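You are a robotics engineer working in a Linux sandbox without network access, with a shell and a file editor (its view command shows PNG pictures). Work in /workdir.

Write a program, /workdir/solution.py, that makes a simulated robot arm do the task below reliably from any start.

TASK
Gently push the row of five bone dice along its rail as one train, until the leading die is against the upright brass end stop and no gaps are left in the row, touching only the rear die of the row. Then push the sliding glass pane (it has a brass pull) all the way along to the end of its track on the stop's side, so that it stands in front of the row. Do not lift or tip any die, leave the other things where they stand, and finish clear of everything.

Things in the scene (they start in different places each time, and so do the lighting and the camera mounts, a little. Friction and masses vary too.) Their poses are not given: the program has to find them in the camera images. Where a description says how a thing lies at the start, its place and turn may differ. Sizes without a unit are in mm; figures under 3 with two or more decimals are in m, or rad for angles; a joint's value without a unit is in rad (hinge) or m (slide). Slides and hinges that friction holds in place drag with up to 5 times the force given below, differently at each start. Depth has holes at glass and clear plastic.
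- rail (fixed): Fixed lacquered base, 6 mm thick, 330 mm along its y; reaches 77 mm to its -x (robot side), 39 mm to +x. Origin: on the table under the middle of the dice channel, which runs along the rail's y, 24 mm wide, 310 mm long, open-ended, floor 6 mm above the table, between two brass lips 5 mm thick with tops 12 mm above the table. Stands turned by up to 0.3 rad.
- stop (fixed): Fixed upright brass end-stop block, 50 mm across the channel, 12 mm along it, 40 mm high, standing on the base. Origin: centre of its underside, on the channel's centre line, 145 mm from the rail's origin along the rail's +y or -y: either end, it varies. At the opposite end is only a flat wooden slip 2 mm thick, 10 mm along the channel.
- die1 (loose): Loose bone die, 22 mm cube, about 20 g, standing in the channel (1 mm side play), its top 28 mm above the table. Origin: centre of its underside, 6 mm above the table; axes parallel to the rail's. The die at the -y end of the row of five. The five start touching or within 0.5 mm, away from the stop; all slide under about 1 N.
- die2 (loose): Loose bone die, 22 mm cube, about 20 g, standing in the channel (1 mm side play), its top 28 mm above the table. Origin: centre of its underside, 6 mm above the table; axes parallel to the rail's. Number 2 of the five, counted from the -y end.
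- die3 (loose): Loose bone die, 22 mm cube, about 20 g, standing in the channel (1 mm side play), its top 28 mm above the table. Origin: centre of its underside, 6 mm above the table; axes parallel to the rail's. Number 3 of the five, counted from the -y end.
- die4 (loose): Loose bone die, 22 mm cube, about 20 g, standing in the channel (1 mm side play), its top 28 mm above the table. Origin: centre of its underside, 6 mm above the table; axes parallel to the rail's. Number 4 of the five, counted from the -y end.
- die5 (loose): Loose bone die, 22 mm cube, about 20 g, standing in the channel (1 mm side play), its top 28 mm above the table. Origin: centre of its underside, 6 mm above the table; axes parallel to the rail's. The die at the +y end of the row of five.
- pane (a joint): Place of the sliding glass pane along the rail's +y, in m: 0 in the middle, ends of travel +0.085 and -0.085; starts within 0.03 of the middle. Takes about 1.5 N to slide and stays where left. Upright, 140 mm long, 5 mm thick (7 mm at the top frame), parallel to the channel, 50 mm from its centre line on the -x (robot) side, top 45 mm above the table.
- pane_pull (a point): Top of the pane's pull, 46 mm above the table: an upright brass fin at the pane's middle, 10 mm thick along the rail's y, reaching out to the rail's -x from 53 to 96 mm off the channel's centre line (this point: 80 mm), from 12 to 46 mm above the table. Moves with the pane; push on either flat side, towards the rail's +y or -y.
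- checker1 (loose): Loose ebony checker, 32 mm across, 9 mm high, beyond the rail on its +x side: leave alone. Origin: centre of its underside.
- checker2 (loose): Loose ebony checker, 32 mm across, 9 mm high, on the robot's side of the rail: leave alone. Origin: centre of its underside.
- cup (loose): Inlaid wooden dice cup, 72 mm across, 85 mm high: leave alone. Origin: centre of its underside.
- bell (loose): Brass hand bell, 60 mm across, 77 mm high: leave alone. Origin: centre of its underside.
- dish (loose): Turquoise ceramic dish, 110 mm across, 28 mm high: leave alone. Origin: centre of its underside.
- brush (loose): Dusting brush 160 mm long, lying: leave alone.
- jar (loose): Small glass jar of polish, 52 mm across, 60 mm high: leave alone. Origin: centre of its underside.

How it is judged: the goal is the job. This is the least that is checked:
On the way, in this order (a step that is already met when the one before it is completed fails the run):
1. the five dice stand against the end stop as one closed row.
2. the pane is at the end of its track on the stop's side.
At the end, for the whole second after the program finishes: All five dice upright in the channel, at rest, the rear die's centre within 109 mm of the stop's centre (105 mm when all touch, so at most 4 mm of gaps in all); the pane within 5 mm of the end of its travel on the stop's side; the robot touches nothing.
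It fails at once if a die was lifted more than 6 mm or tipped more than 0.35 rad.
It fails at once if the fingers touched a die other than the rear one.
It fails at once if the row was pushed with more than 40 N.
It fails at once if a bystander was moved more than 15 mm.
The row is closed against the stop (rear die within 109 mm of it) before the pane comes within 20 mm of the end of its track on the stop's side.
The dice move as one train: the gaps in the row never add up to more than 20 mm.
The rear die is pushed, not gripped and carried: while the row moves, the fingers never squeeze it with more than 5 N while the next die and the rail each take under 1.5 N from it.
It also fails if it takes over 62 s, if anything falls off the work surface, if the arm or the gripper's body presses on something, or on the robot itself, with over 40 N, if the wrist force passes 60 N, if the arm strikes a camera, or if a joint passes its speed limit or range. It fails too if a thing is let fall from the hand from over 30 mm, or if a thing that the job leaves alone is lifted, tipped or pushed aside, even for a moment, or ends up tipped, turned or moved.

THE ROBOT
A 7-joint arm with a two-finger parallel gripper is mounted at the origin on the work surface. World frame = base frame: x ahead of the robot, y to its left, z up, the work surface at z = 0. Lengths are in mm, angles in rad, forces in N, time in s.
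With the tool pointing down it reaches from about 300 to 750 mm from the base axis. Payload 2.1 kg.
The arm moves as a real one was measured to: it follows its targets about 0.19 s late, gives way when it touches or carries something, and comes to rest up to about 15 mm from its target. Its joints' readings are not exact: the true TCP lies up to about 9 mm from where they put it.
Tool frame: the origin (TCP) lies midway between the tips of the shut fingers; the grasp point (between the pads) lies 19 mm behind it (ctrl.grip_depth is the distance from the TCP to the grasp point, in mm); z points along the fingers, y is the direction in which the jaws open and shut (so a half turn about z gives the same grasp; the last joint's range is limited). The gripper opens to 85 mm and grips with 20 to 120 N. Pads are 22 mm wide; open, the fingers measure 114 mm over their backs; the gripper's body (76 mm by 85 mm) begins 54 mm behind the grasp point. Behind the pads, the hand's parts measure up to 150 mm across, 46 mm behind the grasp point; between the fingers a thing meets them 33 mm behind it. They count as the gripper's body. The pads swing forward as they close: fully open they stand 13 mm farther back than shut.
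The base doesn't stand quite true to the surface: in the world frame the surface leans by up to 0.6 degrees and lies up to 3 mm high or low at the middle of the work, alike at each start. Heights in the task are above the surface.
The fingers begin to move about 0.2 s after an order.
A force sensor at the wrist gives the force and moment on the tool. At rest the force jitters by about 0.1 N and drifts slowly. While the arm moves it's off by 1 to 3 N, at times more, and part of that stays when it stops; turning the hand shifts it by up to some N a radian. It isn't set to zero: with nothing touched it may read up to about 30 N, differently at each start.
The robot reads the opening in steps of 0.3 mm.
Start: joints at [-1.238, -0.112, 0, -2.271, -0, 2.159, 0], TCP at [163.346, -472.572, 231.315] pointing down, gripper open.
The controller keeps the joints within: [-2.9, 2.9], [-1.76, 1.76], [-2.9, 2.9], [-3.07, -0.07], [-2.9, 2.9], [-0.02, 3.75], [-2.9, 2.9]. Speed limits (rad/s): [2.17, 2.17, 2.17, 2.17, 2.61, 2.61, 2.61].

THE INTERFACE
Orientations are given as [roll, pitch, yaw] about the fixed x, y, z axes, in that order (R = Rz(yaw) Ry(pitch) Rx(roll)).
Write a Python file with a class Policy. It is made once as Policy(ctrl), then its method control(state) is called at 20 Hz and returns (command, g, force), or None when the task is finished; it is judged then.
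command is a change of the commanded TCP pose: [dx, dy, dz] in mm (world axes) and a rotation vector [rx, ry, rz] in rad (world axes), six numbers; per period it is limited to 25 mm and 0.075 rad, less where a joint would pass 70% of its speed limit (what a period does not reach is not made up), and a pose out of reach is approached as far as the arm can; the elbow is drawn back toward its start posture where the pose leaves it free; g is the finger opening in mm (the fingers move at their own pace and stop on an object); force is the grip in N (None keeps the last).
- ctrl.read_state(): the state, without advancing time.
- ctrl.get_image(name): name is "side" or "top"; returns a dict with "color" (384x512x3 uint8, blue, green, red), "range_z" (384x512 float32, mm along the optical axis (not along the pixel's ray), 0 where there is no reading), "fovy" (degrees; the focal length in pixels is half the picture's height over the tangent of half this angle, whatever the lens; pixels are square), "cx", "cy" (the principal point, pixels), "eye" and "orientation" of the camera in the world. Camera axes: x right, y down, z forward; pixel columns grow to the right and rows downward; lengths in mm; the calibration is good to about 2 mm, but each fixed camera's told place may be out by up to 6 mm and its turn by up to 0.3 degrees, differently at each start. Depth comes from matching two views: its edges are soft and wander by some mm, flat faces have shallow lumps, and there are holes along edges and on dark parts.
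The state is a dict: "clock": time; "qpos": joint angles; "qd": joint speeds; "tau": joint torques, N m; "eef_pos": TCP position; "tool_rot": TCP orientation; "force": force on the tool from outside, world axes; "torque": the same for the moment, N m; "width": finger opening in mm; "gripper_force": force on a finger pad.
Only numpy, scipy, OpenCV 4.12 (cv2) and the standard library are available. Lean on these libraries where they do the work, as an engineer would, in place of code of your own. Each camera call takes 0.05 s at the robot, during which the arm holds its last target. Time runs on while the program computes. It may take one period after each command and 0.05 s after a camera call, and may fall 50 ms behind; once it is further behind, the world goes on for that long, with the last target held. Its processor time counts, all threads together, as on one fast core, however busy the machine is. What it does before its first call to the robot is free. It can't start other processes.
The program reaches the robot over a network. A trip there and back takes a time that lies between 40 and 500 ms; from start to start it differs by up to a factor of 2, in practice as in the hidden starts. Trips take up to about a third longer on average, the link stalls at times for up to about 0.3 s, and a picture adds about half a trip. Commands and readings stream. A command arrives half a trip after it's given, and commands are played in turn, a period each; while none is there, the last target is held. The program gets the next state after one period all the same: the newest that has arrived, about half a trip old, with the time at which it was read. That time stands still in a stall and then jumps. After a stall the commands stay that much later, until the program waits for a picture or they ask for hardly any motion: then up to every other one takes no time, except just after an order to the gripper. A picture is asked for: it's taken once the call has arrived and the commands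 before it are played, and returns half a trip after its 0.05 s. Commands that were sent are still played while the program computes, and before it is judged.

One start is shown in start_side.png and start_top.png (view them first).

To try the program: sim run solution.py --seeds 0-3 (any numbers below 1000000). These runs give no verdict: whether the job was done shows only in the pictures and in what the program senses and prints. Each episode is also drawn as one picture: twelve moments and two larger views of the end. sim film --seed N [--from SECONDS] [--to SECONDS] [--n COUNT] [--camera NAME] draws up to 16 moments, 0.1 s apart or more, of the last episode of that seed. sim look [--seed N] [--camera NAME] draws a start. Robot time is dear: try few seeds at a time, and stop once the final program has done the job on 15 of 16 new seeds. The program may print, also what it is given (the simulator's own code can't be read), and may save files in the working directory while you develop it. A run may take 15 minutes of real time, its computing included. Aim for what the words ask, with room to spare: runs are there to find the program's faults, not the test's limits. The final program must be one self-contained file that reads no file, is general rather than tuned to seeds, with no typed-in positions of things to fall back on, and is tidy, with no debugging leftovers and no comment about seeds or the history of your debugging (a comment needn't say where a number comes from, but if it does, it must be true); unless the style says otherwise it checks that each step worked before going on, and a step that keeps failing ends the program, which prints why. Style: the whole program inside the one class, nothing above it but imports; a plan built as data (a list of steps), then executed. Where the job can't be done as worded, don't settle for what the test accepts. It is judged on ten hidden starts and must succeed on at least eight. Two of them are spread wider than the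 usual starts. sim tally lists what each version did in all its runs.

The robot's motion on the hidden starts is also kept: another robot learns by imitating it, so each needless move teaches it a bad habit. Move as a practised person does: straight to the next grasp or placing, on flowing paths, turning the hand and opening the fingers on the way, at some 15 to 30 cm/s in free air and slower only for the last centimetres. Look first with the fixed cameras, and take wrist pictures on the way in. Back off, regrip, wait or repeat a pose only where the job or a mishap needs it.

View /workdir/start_side.png

View /workdir/start_top.png

```bash
cd /workdir; ls -la; sim --help; sim run --help; sim look --help; nproc; python3 -c "import matplotlib"
```

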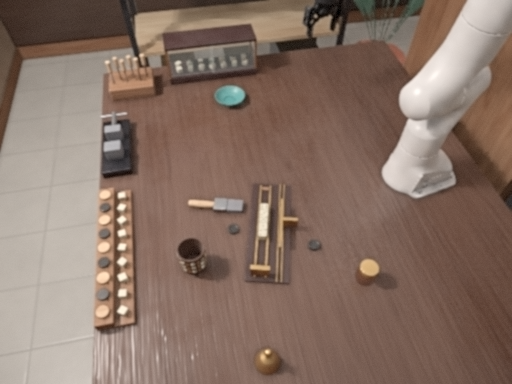

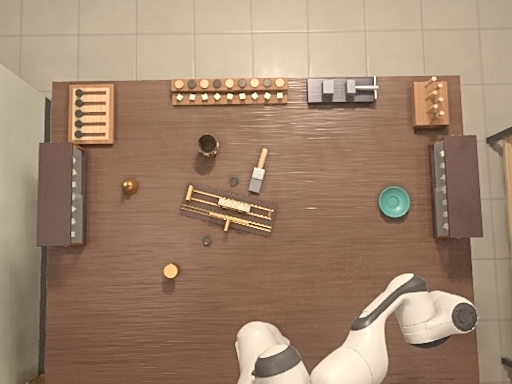

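```text
total 508
drwxr-xr-x  3 agent agent   4096 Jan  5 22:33 .
drwxr-xr-x 23 root  root    4096 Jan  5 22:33 ..
drwxr-xr-x  2 agent agent   4096 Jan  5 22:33 pics
-rw-r--r--  1 agent agent 245199 Jan  1  1970 start_side.png
-rw-r--r--  1 agent agent 258098 Jan  1  1970 start_top.png
usage: sim [-h] {run,look,film,tally} ...

positional arguments:
  {run,look,film,tally}

options:
  -h, --help            show this help message and exit
usage: sim run [-h] [--seeds SEEDS] [--film] program

positional arguments:
  program

options:
  -h, --help     show this help message and exit
  --seeds SEEDS
  --film
usage: sim look [-h] [--seed SEED] [--camera CAMERA]

options:
  -h, --help       show this help message and exit
  --seed SEED
  --camera CAMERA
4
Traceback (most recent call last):
  File "<string>", line 1, in <module>
    import matplotlib
ModuleNotFoundError: No module named 'matplotlib'
```

```bash
cd /workdir; mkdir -p data; cat > grab.py <<'E'
import numpy as np, pickle, time
class Policy:
    def __init__(s, ctrl):
        s.c=ctrl
    def control(s, st):
        d={'st':st}
        for n in ('top','side'):
            d[n]=[s.c.get_image(n) for i in range(3)]
        print(st, s.c.read_state()['clock'], s.c.grip_depth, dir(s.c))
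        for n in ('top','side'): print({k:v for k,v in d[n][0].items() if k not in('color','range_z')})
        f='data/%d.pkl'%int(abs(d['top'][0]['eye'][0])*1000); print(f)
        pickle.dump(d,open(f,'wb'))
        return None
E
sim run grab.py --seeds 0-7; ls data pics
```

```text
seed 0: ran (2.53 s)
  peaks (forces smoothed over 0.04 s; joint_speed as a share of its limit): {'wrist_N': 0.04, 'joint_speed': 0.0}
  printed:
    {'clock': 0.0, 'qpos': array([-1.23802137e+00, -1.11796523e-01,  4.11683862e-05, -2.27431660e+00,
           -7.12263332e-08,  2.15907628e+00,  4.03159201e-05]), 'qd': array([-3.12706684e-03, -9.85768226e-04, -2.54300560e-03, -2.47281833e-05,
            1.14648864e-03,  5.19901649e-03,  6.79653091e-04]), 'tau': array([  0.22058918, -26.46952082,   0.12921145,  22.85581832,
             0.57740372,   2.56465491,   0.0797049 ]), 'eef_pos': array([ 162.8606899 , -471.14083202,  229.81097489]), 'tool_rot': array([ 3.14158786,  0.00344379, -1.23802075]), 'force': array([ 3.2443716 ,  5.96734656, -9.97818783]), 'torque': array([ 0.19109159, -0.01436289,  0.051717  ]), 'gripper_force': 0.0, 'width': 85.412} 1.175 18.700000000000003 ['MotionError', '__class__', '__delattr__', '__dict__', '__dir__', '__doc__', '__eq__', '__format__', '__ge__', '__getattribute__', '__getstate__', '__gt__', '__hash__', '__init__', '__init_subclass__', '__le__', '__lt__', '__module__', '__ne__', '__new__', '__reduce__', '__reduce_ex__', '__repr__', '__setattr__', '__sizeof__', '__str__', '__subclasshook__', '__weakref__', 'get_image', 'grip_depth', 'read_state']
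    {'fovy': 41.55241631538994, 'cx': 258.87947261321864, 'cy': 190.19956861064068, 'eye': array([ 357.69574666,    8.35709056, 1790.68824481]), 'orientation': array([-3.05013904, -0.00452452, -1.57812127])}
    {'fovy': 51.44810535230404, 'cx': 255.3364515395751, 'cy': 197.54651092234184, 'eye': array([662.89985152, 716.93456108, 928.65564219]), 'orientation': array([-2.44473043, -0.02156645,  2.96725883])}
    data/357695.pkl
seed 1: ran (2.2 s)
  peaks (forces smoothed over 0.04 s; joint_speed as a share of its limit): {'wrist_N': 0.04, 'joint_speed': 0.0}
  printed:
    {'clock': 0.0, 'qpos': array([-1.23799544e+00, -1.11772761e-01,  5.00955182e-06, -2.27434240e+00,
            7.25310177e-06,  2.15914486e+00, -1.09325726e-05]), 'qd': array([-0.0026661 ,  0.00018491,  0.00347115,  0.00270231,  0.00154218,
            0.00280626,  0.00158276]), 'tau': array([  0.22115147, -26.46533686,   0.13122284,  22.86079886,
             0.58113074,   2.56626184,   0.07963939]), 'eef_pos': array([ 162.85953867, -471.14735939,  229.79343949]), 'tool_rot': array([-3.14158716,  0.00342478, -1.23798356]), 'force': array([ 0.81450229, -5.88016526, -2.57817267]), 'torque': array([ 0.01431531, -0.01095262,  0.01288256]), 'gripper_force': 0.0, 'width': 85.412} 0.8667 18.700000000000003 ['MotionError', '__class__', '__delattr__', '__dict__', '__dir__', '__doc__', '__eq__', '__format__', '__ge__', '__getattribute__', '__getstate__', '__gt__', '__hash__', '__init__', '__init_subclass__', '__le__', '__lt__', '__module__', '__ne__', '__new__', '__reduce__', '__reduce_ex__', '__repr__', '__setattr__', '__sizeof__', '__str__', '__subclasshook__', '__weakref__', 'get_image', 'grip_depth', 'read_state']
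    {'fovy': 41.55241631538994, 'cx': 258.87947261321864, 'cy': 190.19956861064068, 'eye': array([ 340.35175105,   19.00924288, 1811.84138448]), 'orientation': array([-3.04422474e+00,  4.52820584e-04, -1.59091081e+00])}
    {'fovy': 51.44810535230404, 'cx': 255.3364515395751, 'cy': 197.54651092234184, 'eye': array([662.57703699, 731.31775147, 943.02274639]), 'orientation': array([-2.45026212,  0.00700899,  2.92928902])}
    data/340351.pkl
seed 2: ran (2.29 s)
  peaks (forces smoothed over 0.04 s; joint_speed as a share of its limit): {'wrist_N': 0.04, 'joint_speed': 0.0}
  printed:
    {'clock': 0.0, 'qpos': array([-1.23796054e+00, -1.11771873e-01,  2.16853621e-05, -2.27431901e+00,
           -2.09558890e-05,  2.15916566e+00,  6.34685649e-06]), 'qd': array([ 0.00199025,  0.00144263,  0.00195676, -0.00232284,  0.00115304,
            0.00119782,  0.00060834]), 'tau': array([  0.2205137 , -26.46917726,   0.12496957,  22.85577268,
             0.57854996,   2.56493887,   0.07517928]), 'eef_pos': array([ 162.88382784, -471.15559754,  229.80537492]), 'tool_rot': array([ 3.14157282,  0.00338148, -1.23793372]), 'force': array([-0.24497229, -2.08341018, -8.61392639]), 'torque': array([ 0.04747106, -0.12653473,  0.02791764]), 'gripper_force': 0.0, 'width': 85.412} 0.9583 18.700000000000003 ['MotionError', '__class__', '__delattr__', '__dict__', '__dir__', '__doc__', '__eq__', '__format__', '__ge__', '__getattribute__', '__getstate__', '__gt__', '__hash__', '__init__', '__init_subclass__', '__le__', '__lt__', '__module__', '__ne__', '__new__', '__reduce__', '__reduce_ex__', '__repr__', '__setattr__', '__sizeof__', '__str__', '__subclasshook__', '__weakref__', 'get_image', 'grip_depth', 'read_state']
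    {'fovy': 41.55241631538994, 'cx': 258.87947261321864, 'cy': 190.19956861064068, 'eye': array([ 351.82132198,   35.98428822, 1816.99890577]), 'orientation': array([-3.04598212, -0.02130369, -1.55606242])}
    {'fovy': 51.44810535230404, 'cx': 255.3364515395751, 'cy': 197.54651092234184, 'eye': array([659.01755003, 735.33107756, 964.79237891]), 'orientation': array([-2.45328857, -0.00851115,  2.98425591])}
    data/351821.pkl
seed 3: ran (2.53 s)
  peaks (forces smoothed over 0.04 s; joint_speed as a share of its limit): {'wrist_N': 0.04, 'joint_speed': 0.0}
  printed:
    {'clock': 0.0, 'qpos': array([-1.23798569e+00, -1.11776539e-01, -4.21132300e-06, -2.27432196e+00,
            4.21493756e-05,  2.15913120e+00,  1.45226778e-05]), 'qd': array([ 0.00034481,  0.00206477, -0.00055442, -0.00158889, -0.00037417,
           -0.00150452,  0.00019726]), 'tau': array([  0.22476151, -26.46739056,   0.12715397,  22.85195166,
             0.57844118,   2.56736735,   0.0805126 ]), 'eef_pos': array([ 162.86772141, -471.15011018,  229.80336967]), 'tool_rot': array([-3.14155725,  0.00341422, -1.23802779]), 'force': array([2.87478748, 0.12059905, 0.52660324]), 'torque': array([-0.00492238, -0.04081143,  0.01821999]), 'gripper_force': 0.0, 'width': 85.412} 1.175 18.700000000000003 ['MotionError', '__class__', '__delattr__', '__dict__', '__dir__', '__doc__', '__eq__', '__format__', '__ge__', '__getattribute__', '__getstate__', '__gt__', '__hash__', '__init__', '__init_subclass__', '__le__', '__lt__', '__module__', '__ne__', '__new__', '__reduce__', '__reduce_ex__', '__repr__', '__setattr__', '__sizeof__', '__str__', '__subclasshook__', '__weakref__', 'get_image', 'grip_depth', 'read_state']
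    {'fovy': 41.55241631538994, 'cx': 258.87947261321864, 'cy': 190.19956861064068, 'eye': array([ 364.8578881 ,   19.18940009, 1817.87253799]), 'orientation': array([-3.06686178e+00,  4.22991799e-05, -1.54744741e+00])}
    {'fovy': 51.44810535230404, 'cx': 255.3364515395751, 'cy': 197.54651092234184, 'eye': array([642.45188523, 740.79165783, 929.41821521]), 'orientation': array([-2.41671129, -0.01156651,  2.97001404])}
    data/364857.pkl
seed 4: ran (2.62 s)
  peaks (forces smoothed over 0.04 s; joint_speed as a share of its limit): {'wrist_N': 0.04, 'joint_speed': 0.0}
  printed:
    {'clock': 0.0, 'qpos': array([-1.23798933e+00, -1.11771669e-01,  1.43637505e-05, -2.27430117e+00,
            1.26616614e-05,  2.15912943e+00, -4.17424467e-05]), 'qd': array([-0.0008862 , -0.00108008, -0.00137952,  0.00071871,  0.00083482,
           -0.00021795,  0.00018909]), 'tau': array([  0.22201518, -26.47256336,   0.12562502,  22.85653997,
             0.57653784,   2.57044697,   0.07416572]), 'eef_pos': array([ 162.8719311 , -471.15697832,  229.8101806 ]), 'tool_rot': array([-3.1415836 ,  0.00340007, -1.23794035]), 'force': array([-7.30457609, -0.7311622 , -2.14042003]), 'torque': array([-0.02887677,  0.19544041,  0.06992248]), 'gripper_force': 0.0, 'width': 85.412} 1.2667 18.700000000000003 ['MotionError', '__class__', '__delattr__', '__dict__', '__dir__', '__doc__', '__eq__', '__format__', '__ge__', '__getattribute__', '__getstate__', '__gt__', '__hash__', '__init__', '__init_subclass__', '__le__', '__lt__', '__module__', '__ne__', '__new__', '__reduce__', '__reduce_ex__', '__repr__', '__setattr__', '__sizeof__', '__str__', '__subclasshook__', '__weakref__', 'get_image', 'grip_depth', 'read_state']
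    {'fovy': 41.55241631538994, 'cx': 258.87947261321864, 'cy': 190.19956861064068, 'eye': array([ 341.43399454,    5.91919864, 1815.27143429]), 'orientation': array([-3.0422476 ,  0.00537233, -1.55883141])}
    {'fovy': 51.44810535230404, 'cx': 255.3364515395751, 'cy': 197.54651092234184, 'eye': array([678.32180875, 704.22944185, 957.5473773 ]), 'orientation': array([-2.45313668, -0.01216631,  2.90319838])}
    data/341433.pkl
seed 5: ran (2.33 s)
  peaks (forces smoothed over 0.04 s; joint_speed as a share of its limit): {'wrist_N': 0.04, 'joint_speed': 0.0}
  printed:
    {'clock': 0.0, 'qpos': array([-1.23798374e+00, -1.11799162e-01,  7.62192249e-06, -2.27436150e+00,
            1.75870887e-05,  2.15909685e+00, -4.95954454e-05]), 'qd': array([-1.52093553e-03, -2.47452440e-03,  1.02623978e-03, -7.38684783e-05,
            1.01531147e-03, -3.56225628e-03, -1.63856022e-03]), 'tau': array([  0.22376031, -26.47357958,   0.12945969,  22.85002581,
             0.57578284,   2.56389979,   0.08141231]), 'eef_pos': array([ 162.86187663, -471.12655995,  229.79379525]), 'tool_rot': array([-3.14157874,  0.00346549, -1.23793633]), 'force': array([ 1.25389855, -6.97817785, -1.40480894]), 'torque': array([-0.47177854, -0.03961138, -0.21029155]), 'gripper_force': 0.0, 'width': 85.412} 0.9833 18.700000000000003 ['MotionError', '__class__', '__delattr__', '__dict__', '__dir__', '__doc__', '__eq__', '__format__', '__ge__', '__getattribute__', '__getstate__', '__gt__', '__hash__', '__init__', '__init_subclass__', '__le__', '__lt__', '__module__', '__ne__', '__new__', '__reduce__', '__reduce_ex__', '__repr__', '__setattr__', '__sizeof__', '__str__', '__subclasshook__', '__weakref__', 'get_image', 'grip_depth', 'read_state']
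    {'fovy': 41.55241631538994, 'cx': 258.87947261321864, 'cy': 190.19956861064068, 'eye': array([ 350.2359585 ,   30.81840222, 1802.78235931]), 'orientation': array([-3.05294823, -0.01461468, -1.58687847])}
    {'fovy': 51.44810535230404, 'cx': 255.3364515395751, 'cy': 197.54651092234184, 'eye': array([645.64451087, 728.0275612 , 948.61041913]), 'orientation': array([-2.43915517,  0.01047565,  2.94338621])}
    data/350235.pkl
seed 6: ran (2.28 s)
  peaks (forces smoothed over 0.04 s; joint_speed as a share of its limit): {'wrist_N': 0.04, 'joint_speed': 0.0}
  printed:
    {'clock': 0.0, 'qpos': array([-1.23802370e+00, -1.11803421e-01,  6.68542001e-06, -2.27433308e+00,
           -2.95725476e-05,  2.15916119e+00, -4.73473367e-06]), 'qd': array([ 0.00023302, -0.00132686, -0.00093827,  0.00095188,  0.00026742,
           -0.00041054,  0.00048762]), 'tau': array([  0.22556339, -26.46555367,   0.12939001,  22.85656888,
             0.57393405,   2.56708351,   0.07671823]), 'eef_pos': array([ 162.84440224, -471.16499289,  229.81435554]), 'tool_rot': array([ 3.14156738,  0.00336848, -1.23799591]), 'force': array([-3.00414949,  8.02621146,  0.87127854]), 'torque': array([ 0.25104716,  0.11891578, -0.22838968]), 'gripper_force': 0.0, 'width': 85.412} 0.9417 18.700000000000003 ['MotionError', '__class__', '__delattr__', '__dict__', '__dir__', '__doc__', '__eq__', '__format__', '__ge__', '__getattribute__', '__getstate__', '__gt__', '__hash__', '__init__', '__init_subclass__', '__le__', '__lt__', '__module__', '__ne__', '__new__', '__reduce__', '__reduce_ex__', '__repr__', '__setattr__', '__sizeof__', '__str__', '__subclasshook__', '__weakref__', 'get_image', 'grip_depth', 'read_state']
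    {'fovy': 41.55241631538994, 'cx': 258.87947261321864, 'cy': 190.19956861064068, 'eye': array([ 377.42064584,    4.82947429, 1805.08066542]), 'orientation': array([-3.06044594, -0.00727533, -1.55804615])}
    {'fovy': 51.44810535230404, 'cx': 255.3364515395751, 'cy': 197.54651092234184, 'eye': array([663.15365191, 717.54664852, 941.91337352]), 'orientation': array([-2.43231824, -0.02098836,  2.94598918])}
    data/377420.pkl
seed 7: ran (2.43 s)
  peaks (forces smoothed over 0.04 s; joint_speed as a share of its limit): {'wrist_N': 0.04, 'joint_speed': 0.0}
  printed:
    {'clock': 0.0, 'qpos': array([-1.23801420e+00, -1.11770785e-01,  1.16095924e-06, -2.27437146e+00,
            1.28706752e-05,  2.15910525e+00, -6.09760734e-06]), 'qd': array([ 0.00016791,  0.00059645,  0.00265453, -0.00183132,  0.00078744,
            0.00164674, -0.00099137]), 'tau': array([  0.22917426, -26.47207845,   0.12243143,  22.8604407 ,
             0.57623022,   2.56015672,   0.08001241]), 'eef_pos': array([ 162.84217459, -471.12827238,  229.77588265]), 'tool_rot': array([-3.14158208,  0.00349542, -1.23801409]), 'force': array([ 1.70361835, -5.62096106,  0.59049928]), 'torque': array([-0.13811225, -0.04280123, -0.04491882]), 'gripper_force': 0.0, 'width': 85.412} 1.075 18.700000000000003 ['MotionError', '__class__', '__delattr__', '__dict__', '__dir__', '__doc__', '__eq__', '__format__', '__ge__', '__getattribute__', '__getstate__', '__gt__', '__hash__', '__init__', '__init_subclass__', '__le__', '__lt__', '__module__', '__ne__', '__new__', '__reduce__', '__reduce_ex__', '__repr__', '__setattr__', '__sizeof__', '__str__', '__subclasshook__', '__weakref__', 'get_image', 'grip_depth', 'read_state']
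    {'fovy': 41.55241631538994, 'cx': 258.87947261321864, 'cy': 190.19956861064068, 'eye': array([ 337.02556678,    9.521993  , 1795.9183624 ]), 'orientation': array([-3.04046778,  0.00405669, -1.54107483])}
    {'fovy': 51.44810535230404, 'cx': 255.3364515395751, 'cy': 197.54651092234184, 'eye': array([644.61646743, 712.75253866, 949.24820535]), 'orientation': array([-2.47415677,  0.01133543,  2.92477908])}
    data/337025.pkl
8 run
data:
337025.pkl
340351.pkl
341433.pkl
350235.pkl
351821.pkl
357695.pkl
364857.pkl
377420.pkl

pics:
```

```bash
cd /workdir; i=0; for f in 357695 340351 351821 364857 341433 350235 377420 337025; do mv data/$f.pkl data/s$i.pkl; i=$((i+1)); done
cat > util.py <<'E'
import numpy as np, pickle, cv2
from scipy.spatial.transform import Rotation as R
def load(i): return pickle.load(open(f'data/s{i}.pkl','rb'))
def proj(im,P):
    f=192/np.tan(np.radians(im['fovy'])/2)
    c=(P-im['eye'])@R.from_euler('xyz',im['orientation']).as_matrix()
    return np.stack([f*c[...,0]/c[...,2]+im['cx'],f*c[...,1]/c[...,2]+im['cy']],-1)
def cloud(im):
    f=192/np.tan(np.radians(im['fovy'])/2)
    v,u=np.mgrid[:384,:512]; z=im['range_z'].astype(float); z[z==0]=np.nan
    c=np.stack([(u-im['cx'])/f*z,(v-im['cy'])/f*z,z],-1)
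    return c@R.from_euler('xyz',im['orientation']).as_matrix().T+im['eye']
E
cat > v1.py <<'E'
from util import *
for n in('top','side'):
    ims=[load(i)[n][0]['color'] for i in range(8)]
    cv2.imwrite(f'pics/{n}.png',np.vstack([np.hstack(ims[:4]),np.hstack(ims[4:])]))
E
python3 v1.py
```

View /workdir/pics/top.png

View /workdir/pics/side.png

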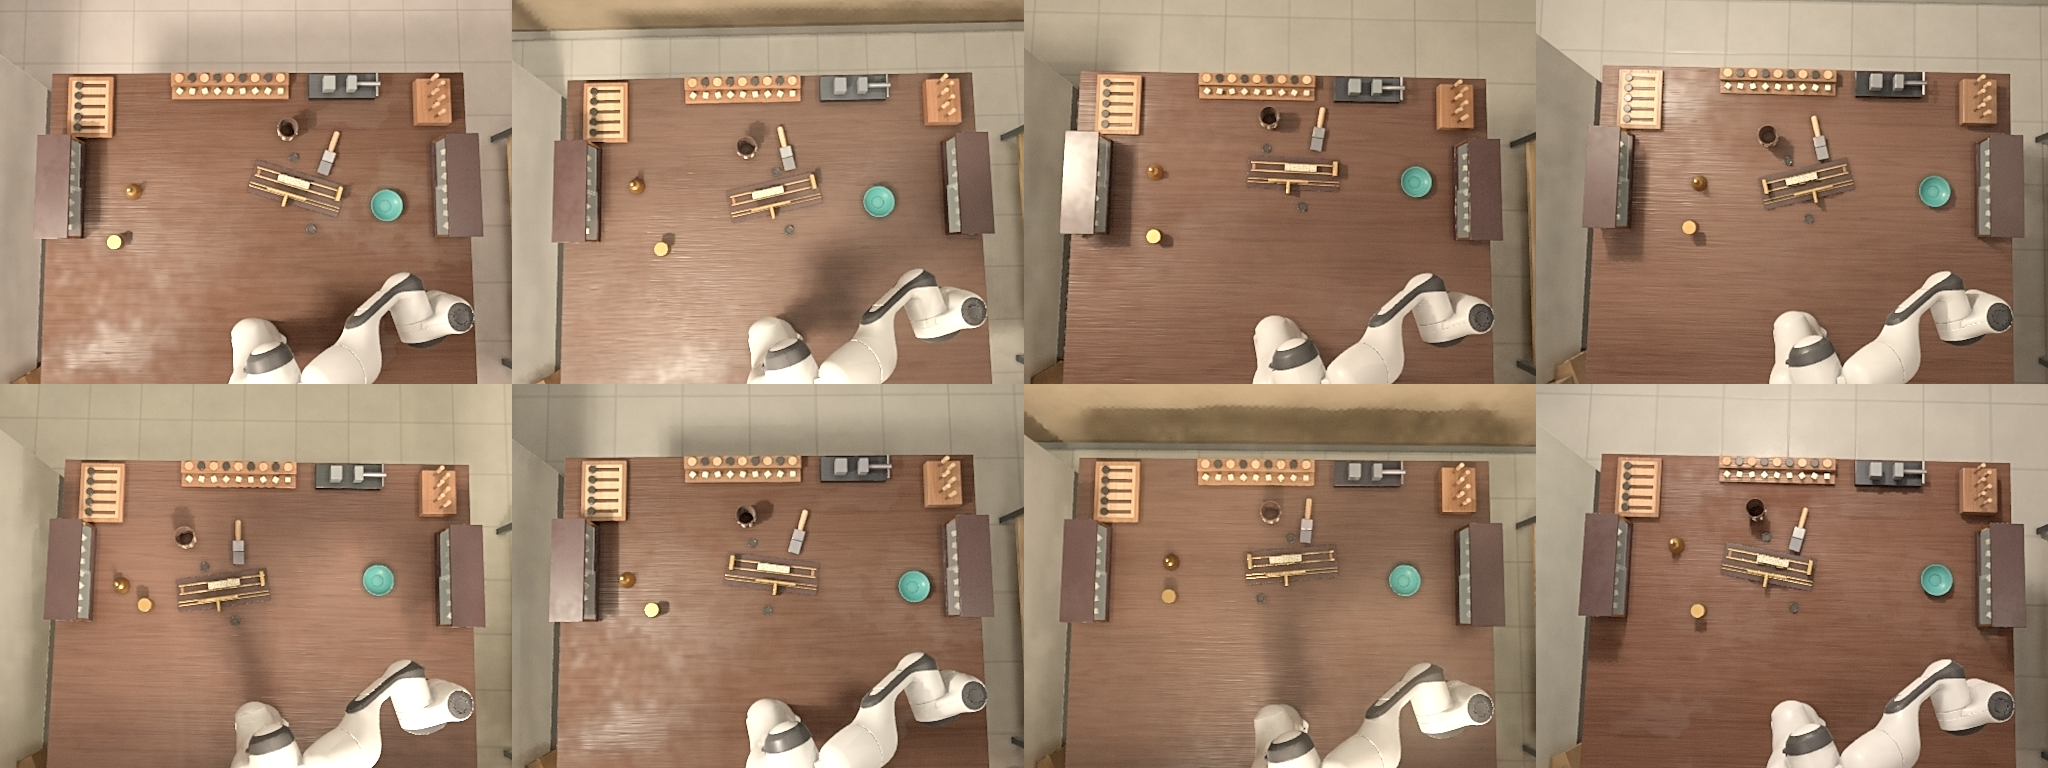

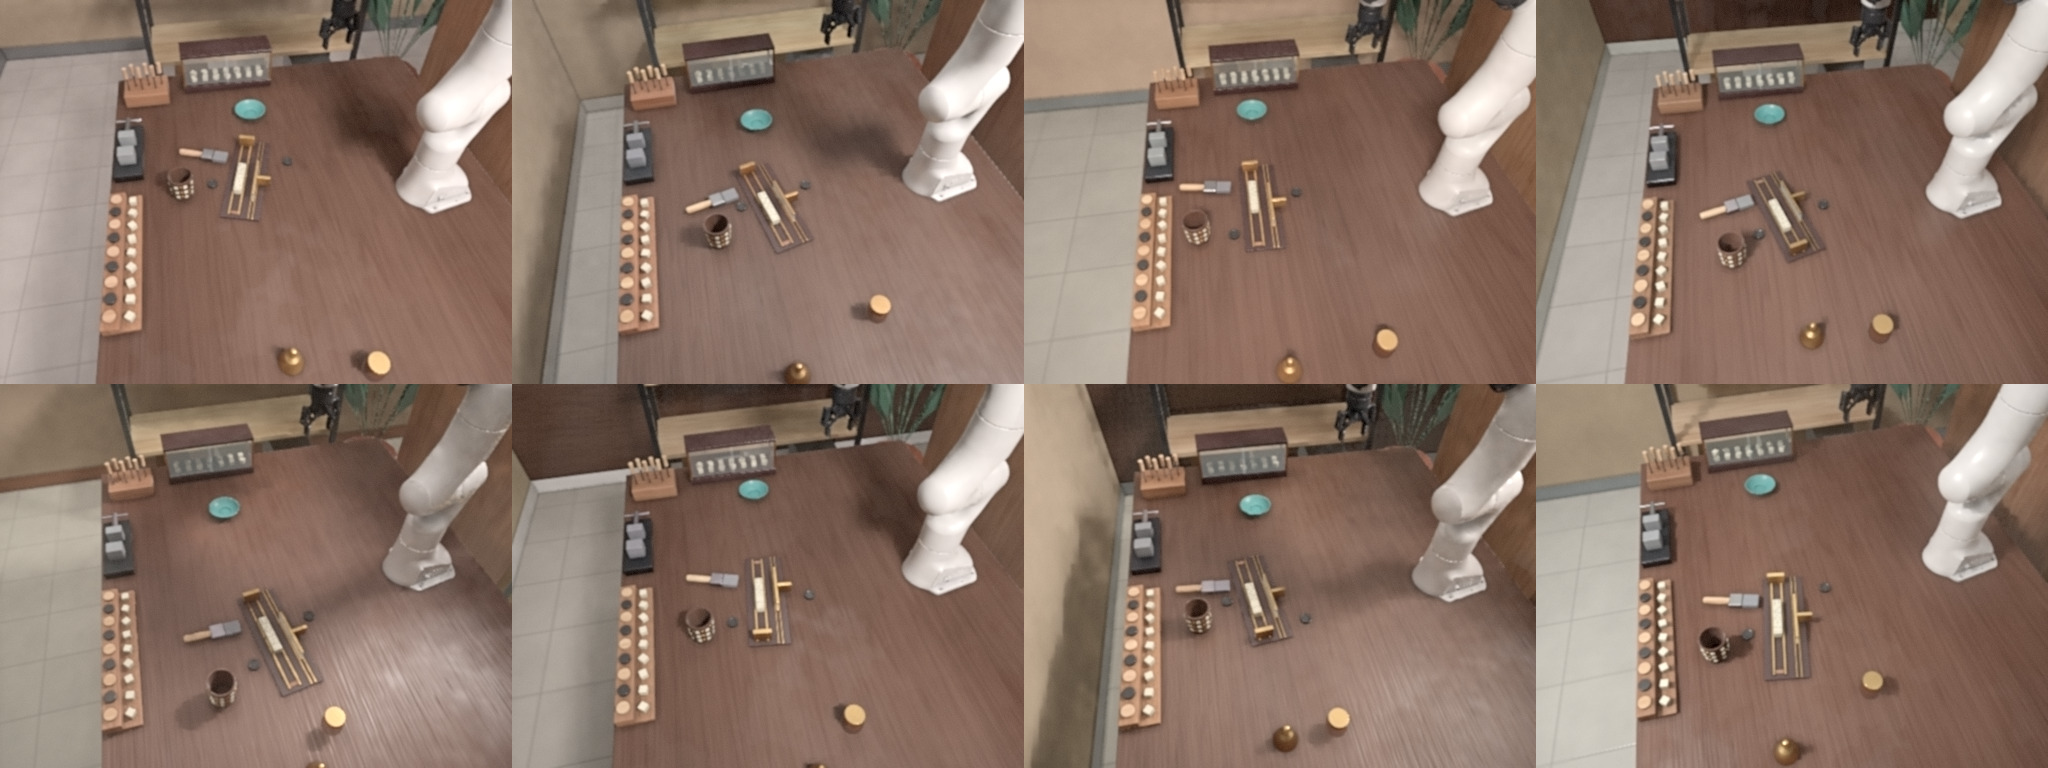

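```bash
cd /workdir; cat > v2.py <<'E'
from util import *
rows=[]
for i,(u,v) in ((0,(295,187)),(3,(272,184)),(6,(266,181))):
    d=load(i); P=cloud(d['top'][0]); c=np.nanmedian(P[v-5:v+5,u-5:u+5].reshape(-1,3),0); print(c)
    r=[]
    for n in('top','side'):
        im=d[n][0]; uu,vv=proj(im,c).astype(int); s=np.s_[vv-60:vv+60,uu-60:uu+60]
        r.append(cv2.resize(im['color'][s],None,fx=4,fy=4,interpolation=cv2.INTER_CUBIC))
        z=cloud(im)[...,2][s]; h=cv2.applyColorMap(np.clip((np.nan_to_num(z)+15)*4,0,255).astype('u1'),cv2.COLORMAP_JET); h[np.isnan(z)]=0
        r.append(cv2.resize(h,None,fx=4,fy=4,interpolation=0))
        print(n,np.nanstd(z-cloud(d[n][1])[...,2][s]), np.std(im['color'][s]*1.-d[n][1]['color'][s]))
    rows.append(np.hstack(r))
cv2.imwrite('pics/z.png',np.vstack(rows))
for i in range(8):
  for n in('top','side'):
    P=cloud(load(i)[n][0]).reshape(-1,3); P=P[(P[:,0]>250)&(P[:,0]<750)&(abs(P[:,1])<450)&(abs(P[:,2])<30)]
    for t in (15,8,5,5):
        A=np.c_[(P[:,0]-520)/1000,P[:,1]/1000,np.ones(len(P))]; k=np.linalg.lstsq(A,P[:,2],rcond=None)[0]; e=P[:,2]-A@k; P=P[abs(e)<t]
    print(i,n,k.round(1),e.std().round(2))
E
python3 v2.py
```

View /workdir/pics/z.png

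```text
[ 532.73012579 -126.50192658   15.91717175]
top 7.333868615926907 2.490885351263769
side 3.5180151138020372 2.2024084735299234
[524.75605217 -22.06137408  17.458948  ]
top 7.5016692730749694 2.537858029841234
side 3.4814013884583406 2.1855196796277756
[556.98874722 -29.1914952   23.14832078]
top 7.391704121545157 2.5361558312656896
side 3.5561877099734094 2.1918920340118433
0 top [-8.9 -4.5 -5.6] 2.79
0 side [-12.4  -3.5  -5.3] 2.31
1 top [-9.6  1.6  7. ] 2.77
1 side [-10.   -4.9  -7. ] 2.38
2 top [ 0.8 -4.3  4.9] 2.75
2 side [-1.7 -3.3 -0.9] 2.39
3 top [-7.4 -6.9 -0.2] 2.76
3 side [-7.6 -9.8  0.3] 2.37
4 top [-11.6  -2.3  -7.2] 2.79
4 side [-10.1  -1.4  -7.2] 2.43
5 top [-3.9 -2.9 -2. ] 2.76
5 side [-6.8 -3.  -2.6] 2.37
6 top [ -6.1 -10.1   6.8] 2.77
6 side [-2.9 -4.8 -9.2] 2.37
7 top [-1.5 -3.8  0.6] 2.77
7 side [-7.7 -3.9  2.6] 2.4
```

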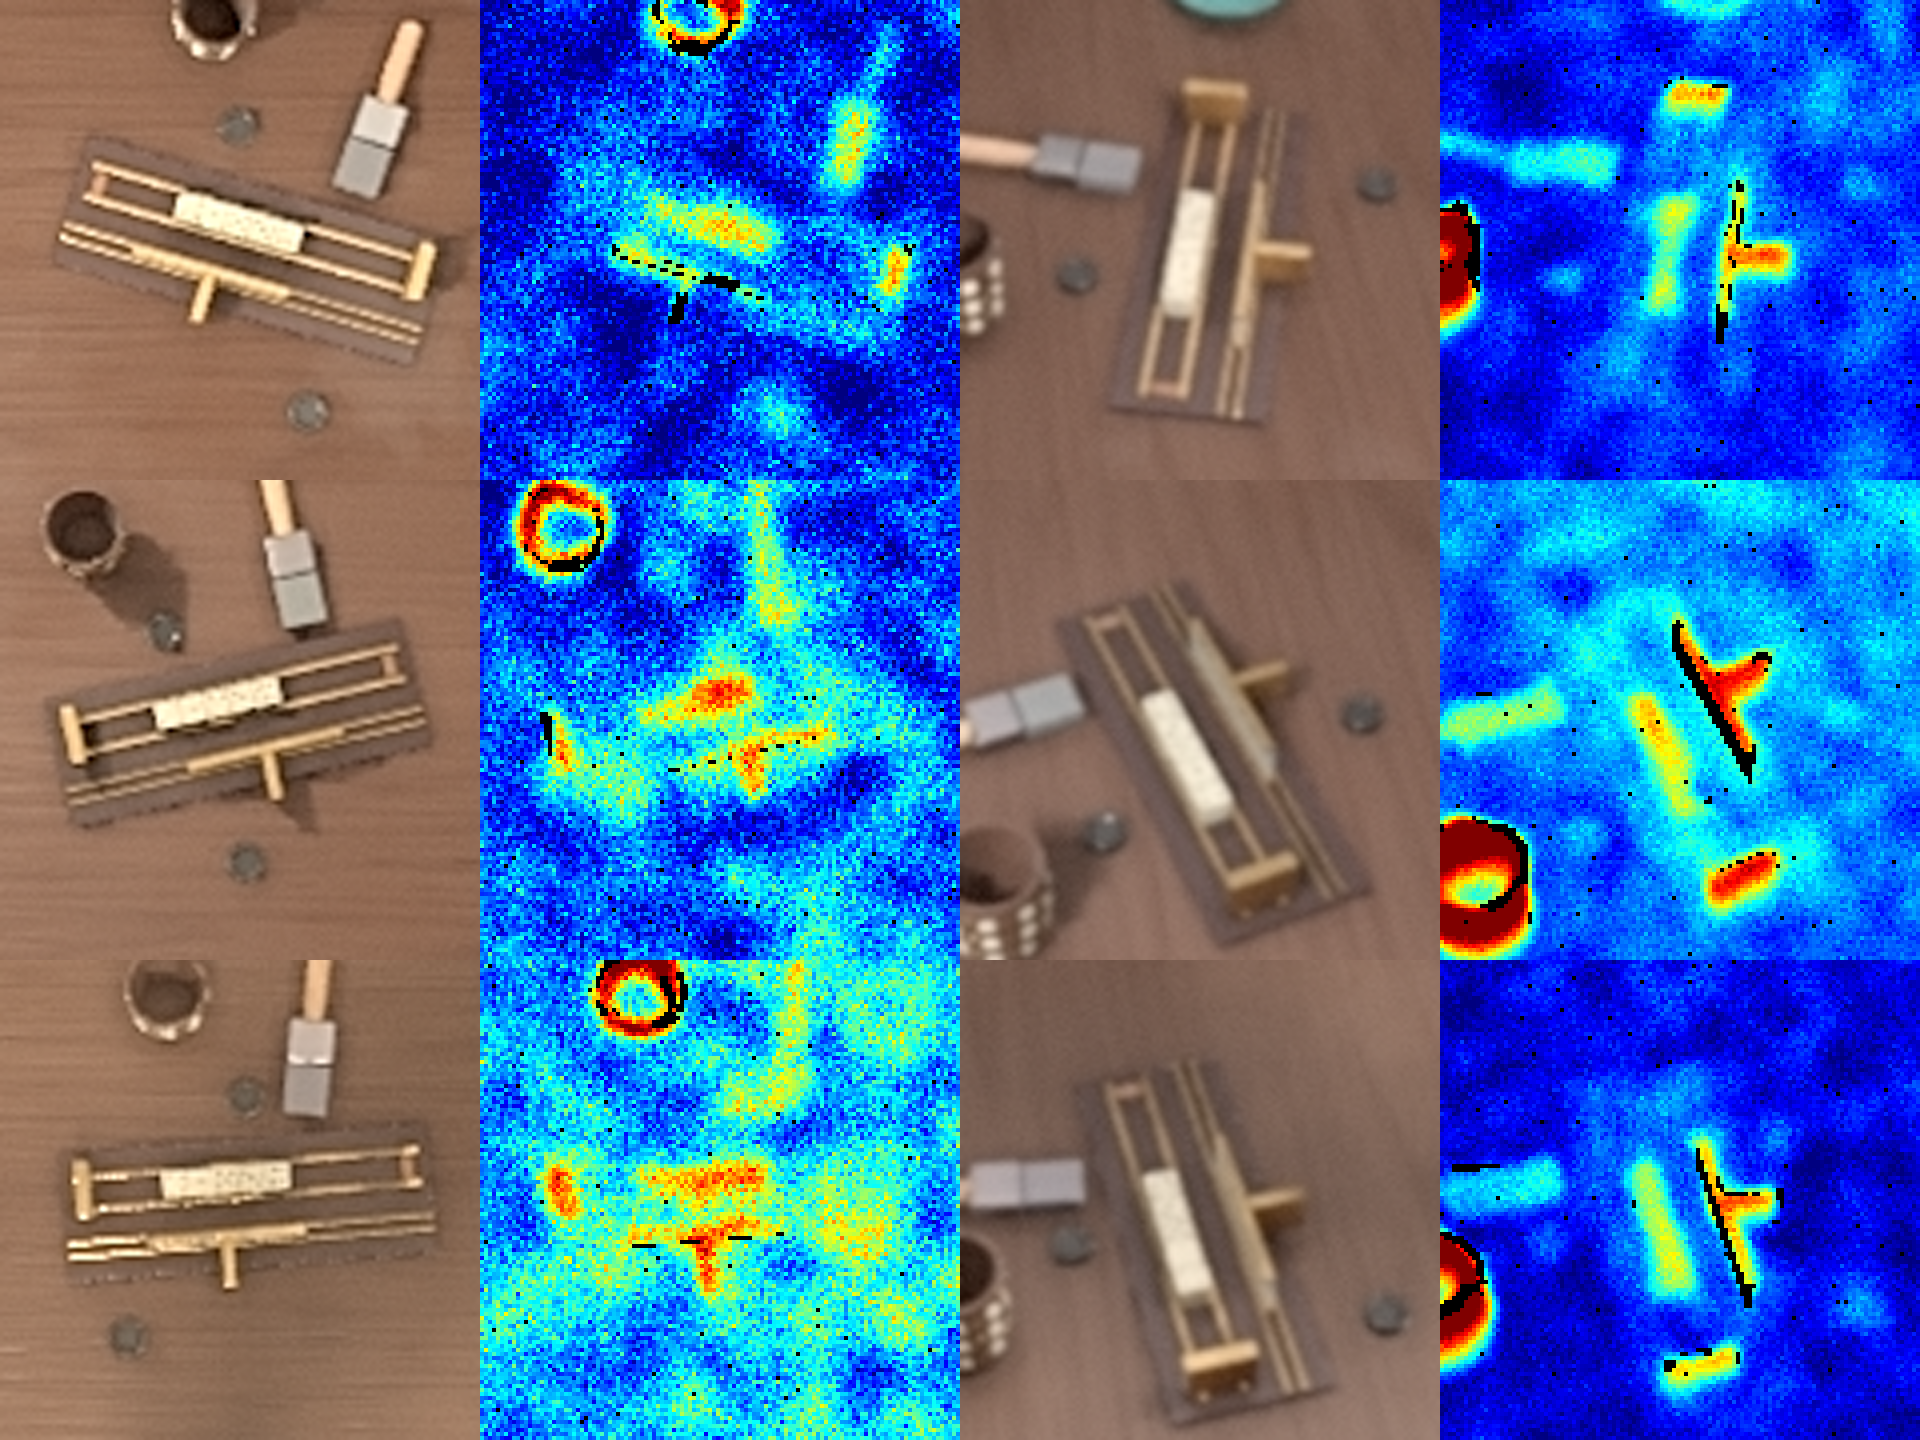

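```bash
cd /workdir; cat > p1.py <<'E'
from util import *
import time
from scipy import ndimage as ni, optimize as op
def W(rail,x,y,z):
    x,y,z=np.broadcast_arrays(x,y,z); c,s=np.cos(rail[2]),np.sin(rail[2])
    return np.stack([rail[0]+c*x-s*y,rail[1]+s*x+c*y,z],-1)
def plane(im):
    P=cloud(im)[::3,::3].reshape(-1,3); P=P[(P[:,0]>250)&(P[:,0]<750)&(abs(P[:,1])<450)&(abs(P[:,2])<30)]
    for t in (15,8,6,6):
        A=np.c_[P[:,:2],np.ones(len(P))]; k=np.linalg.lstsq(A,P[:,2],rcond=None)[0]; e=P[:,2]-A@k; P=P[abs(e)<t]
    return k
def samp(im,ch,P):
    P=P.astype(float); P[...,2]+=P[...,:2]@im['k'][:2]+im['k'][2]
    uv=proj(im,P); return ni.map_coordinates(ch,[uv[...,1],uv[...,0]],order=1,mode='nearest')
out=[]
for i in range(8):
    d=load(i); t=time.time()
    for n in('top','side'):
        im=d[n][0]; im['k']=plane(im); im['g']=im['color'][...,1].astype('f4')
    im=d['top'][0]
    X,Y=np.mgrid[200:900:3,-550:550:3]
    g=samp(im,im['g'],W((0,0,0),X,Y,12)); g=ni.gaussian_filter(g,.8)-ni.gaussian_filter(g,5)
    a,b=np.mgrid[-135:136:3,-180:181:3]; best=(-1,)
    for yaw in np.arange(-.45,.46,.025):
        x=np.cos(yaw)*a+np.sin(yaw)*b; y=-np.sin(yaw)*a+np.cos(yaw)*b
        T=((abs(y)<155)&((abs(abs(x)-14.5)<3)|(abs(x+50)<6))|(abs(x)<12)&(abs(y)<45)).astype('f4'); T=ni.gaussian_filter(T,.8)-ni.gaussian_filter(T,5)
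        _,m,_,l=cv2.minMaxLoc(cv2.matchTemplate(g,T,cv2.TM_CCOEFF_NORMED))
        best=max(best,(m,X[l[1],0]+135,Y[0,l[0]]+180,yaw))
    r=np.array(best[1:]); row=[]
    for n in('top','side'):
        im=d[n][0]; G=ni.gaussian_filter(im['g'],.6)
        ys=np.r_[-135:-75:4,75:135:4][None]
        def sc(p):
            rr=(*W(r,p[0],0,0)[:2],r[2]+p[1]/150)
            v=samp(im,G,W(rr,np.array([-14.5,14.5,-21,-8,8,21])[:,None],ys,12)).mean(1); return -(v[:2].mean()-v[2:].mean())
        p=op.brute(sc,(slice(-18,19,2),slice(-4,5,2))); rr=(*W(r,p[0],0,0)[:2],r[2]+p[1]/150)
        print(i,n,round(best[0],2),np.round(rr,3),p.round(1),sc(p).round(1))
        x,y=np.mgrid[50:-110:-.8,190:-190:-.8]
        row.append(np.dstack([samp(im,im['color'][...,c],W(rr,x,y,12)) for c in range(3)]))
        if i<3: print(samp(im,im['g'],W(rr,np.arange(-64,-35,2)[:,None],np.r_[-145:-120:3,120:145:3][None],12)).mean(1).round())
    out.append(np.hstack(row))
cv2.imwrite('pics/z.png',np.hstack([np.vstack(out[:4]),np.vstack(out[4:])]))
E
python3 p1.py
```

View /workdir/pics/z.png

```text
0 top 0.59 [ 5.47247e+02 -1.35767e+02 -2.93000e-01] [-0.8  1.1] -81.9
[107. 103. 125. 168. 178. 153. 117.  95. 120. 172. 187. 163. 130. 107.
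 104.]
0 side 0.59 [ 5.41275e+02 -1.33920e+02 -2.90000e-01] [-7.   1.4] -42.0
[ 90.  94. 104. 116. 119. 113. 102.  97. 104. 116. 123. 118. 106.  94.
  88.]
1 top 0.56 [5.05905e+02 3.79810e+01 2.06000e-01] [-0.1  0.8] -63.4
[121. 117. 123. 146. 160. 150. 133. 117. 121. 149. 165. 156. 137. 123.
 120.]
1 side 0.56 [5.07796e+02 3.83640e+01 2.03000e-01] [1.8 0.4] -23.6
[100. 101. 105. 108. 110. 107. 101.  97. 100. 106. 110. 109. 104.  99.
  96.]
2 top 0.57 [ 6.06925e+02 -4.59730e+01 -3.20000e-02] [-1.1 -1. ] -69.5
[ 75.  73.  93. 126. 133. 114.  88.  70.  80. 124. 144. 124. 100.  79.
  75.]
2 side 0.57 [ 6.08827e+02 -4.60210e+01 -2.70000e-02] [ 0.8 -0.4] -35.6
[ 81.  85.  96. 109. 118. 114. 103.  94.  97. 108. 119. 115. 103.  89.
  80.]
3 top 0.52 [ 5.44063e+02 -7.23900e+00  2.52000e-01] [-1.   0.4] -67.1
3 side 0.52 [ 5.4523e+02 -6.9410e+00  2.5200e-01] [0.2 0.3] -25.2
4 top 0.65 [4.84404e+02 1.51910e+02 1.45000e-01] [-0.6 -0.7] -69.3
4 side 0.65 [4.88207e+02 1.52485e+02 1.53000e-01] [3.2 0.5] -44.8
5 top 0.55 [ 5.32437e+02  2.07100e+00 -1.32000e-01] [-0.6 -1.1] -62.8
5 side 0.55 [ 5.34229e+02  1.84600e+00 -1.28000e-01] [ 1.2 -0.5] -37.0
6 top 0.59 [ 5.77595e+02 -2.50410e+01  9.80000e-02] [-0.4 -0.3] -54.7
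6 side 0.59 [ 5.80799e+02 -2.47190e+01  9.10000e-02] [ 2.8 -1.4] -28.6
7 top 0.54 [ 5.63971e+02  1.16307e+02 -1.61000e-01] [-2.1 -1.7] -76.7
7 side 0.54 [ 5.64300e+02  1.16257e+02 -1.61000e-01] [-1.7 -1.7] -55.5
```

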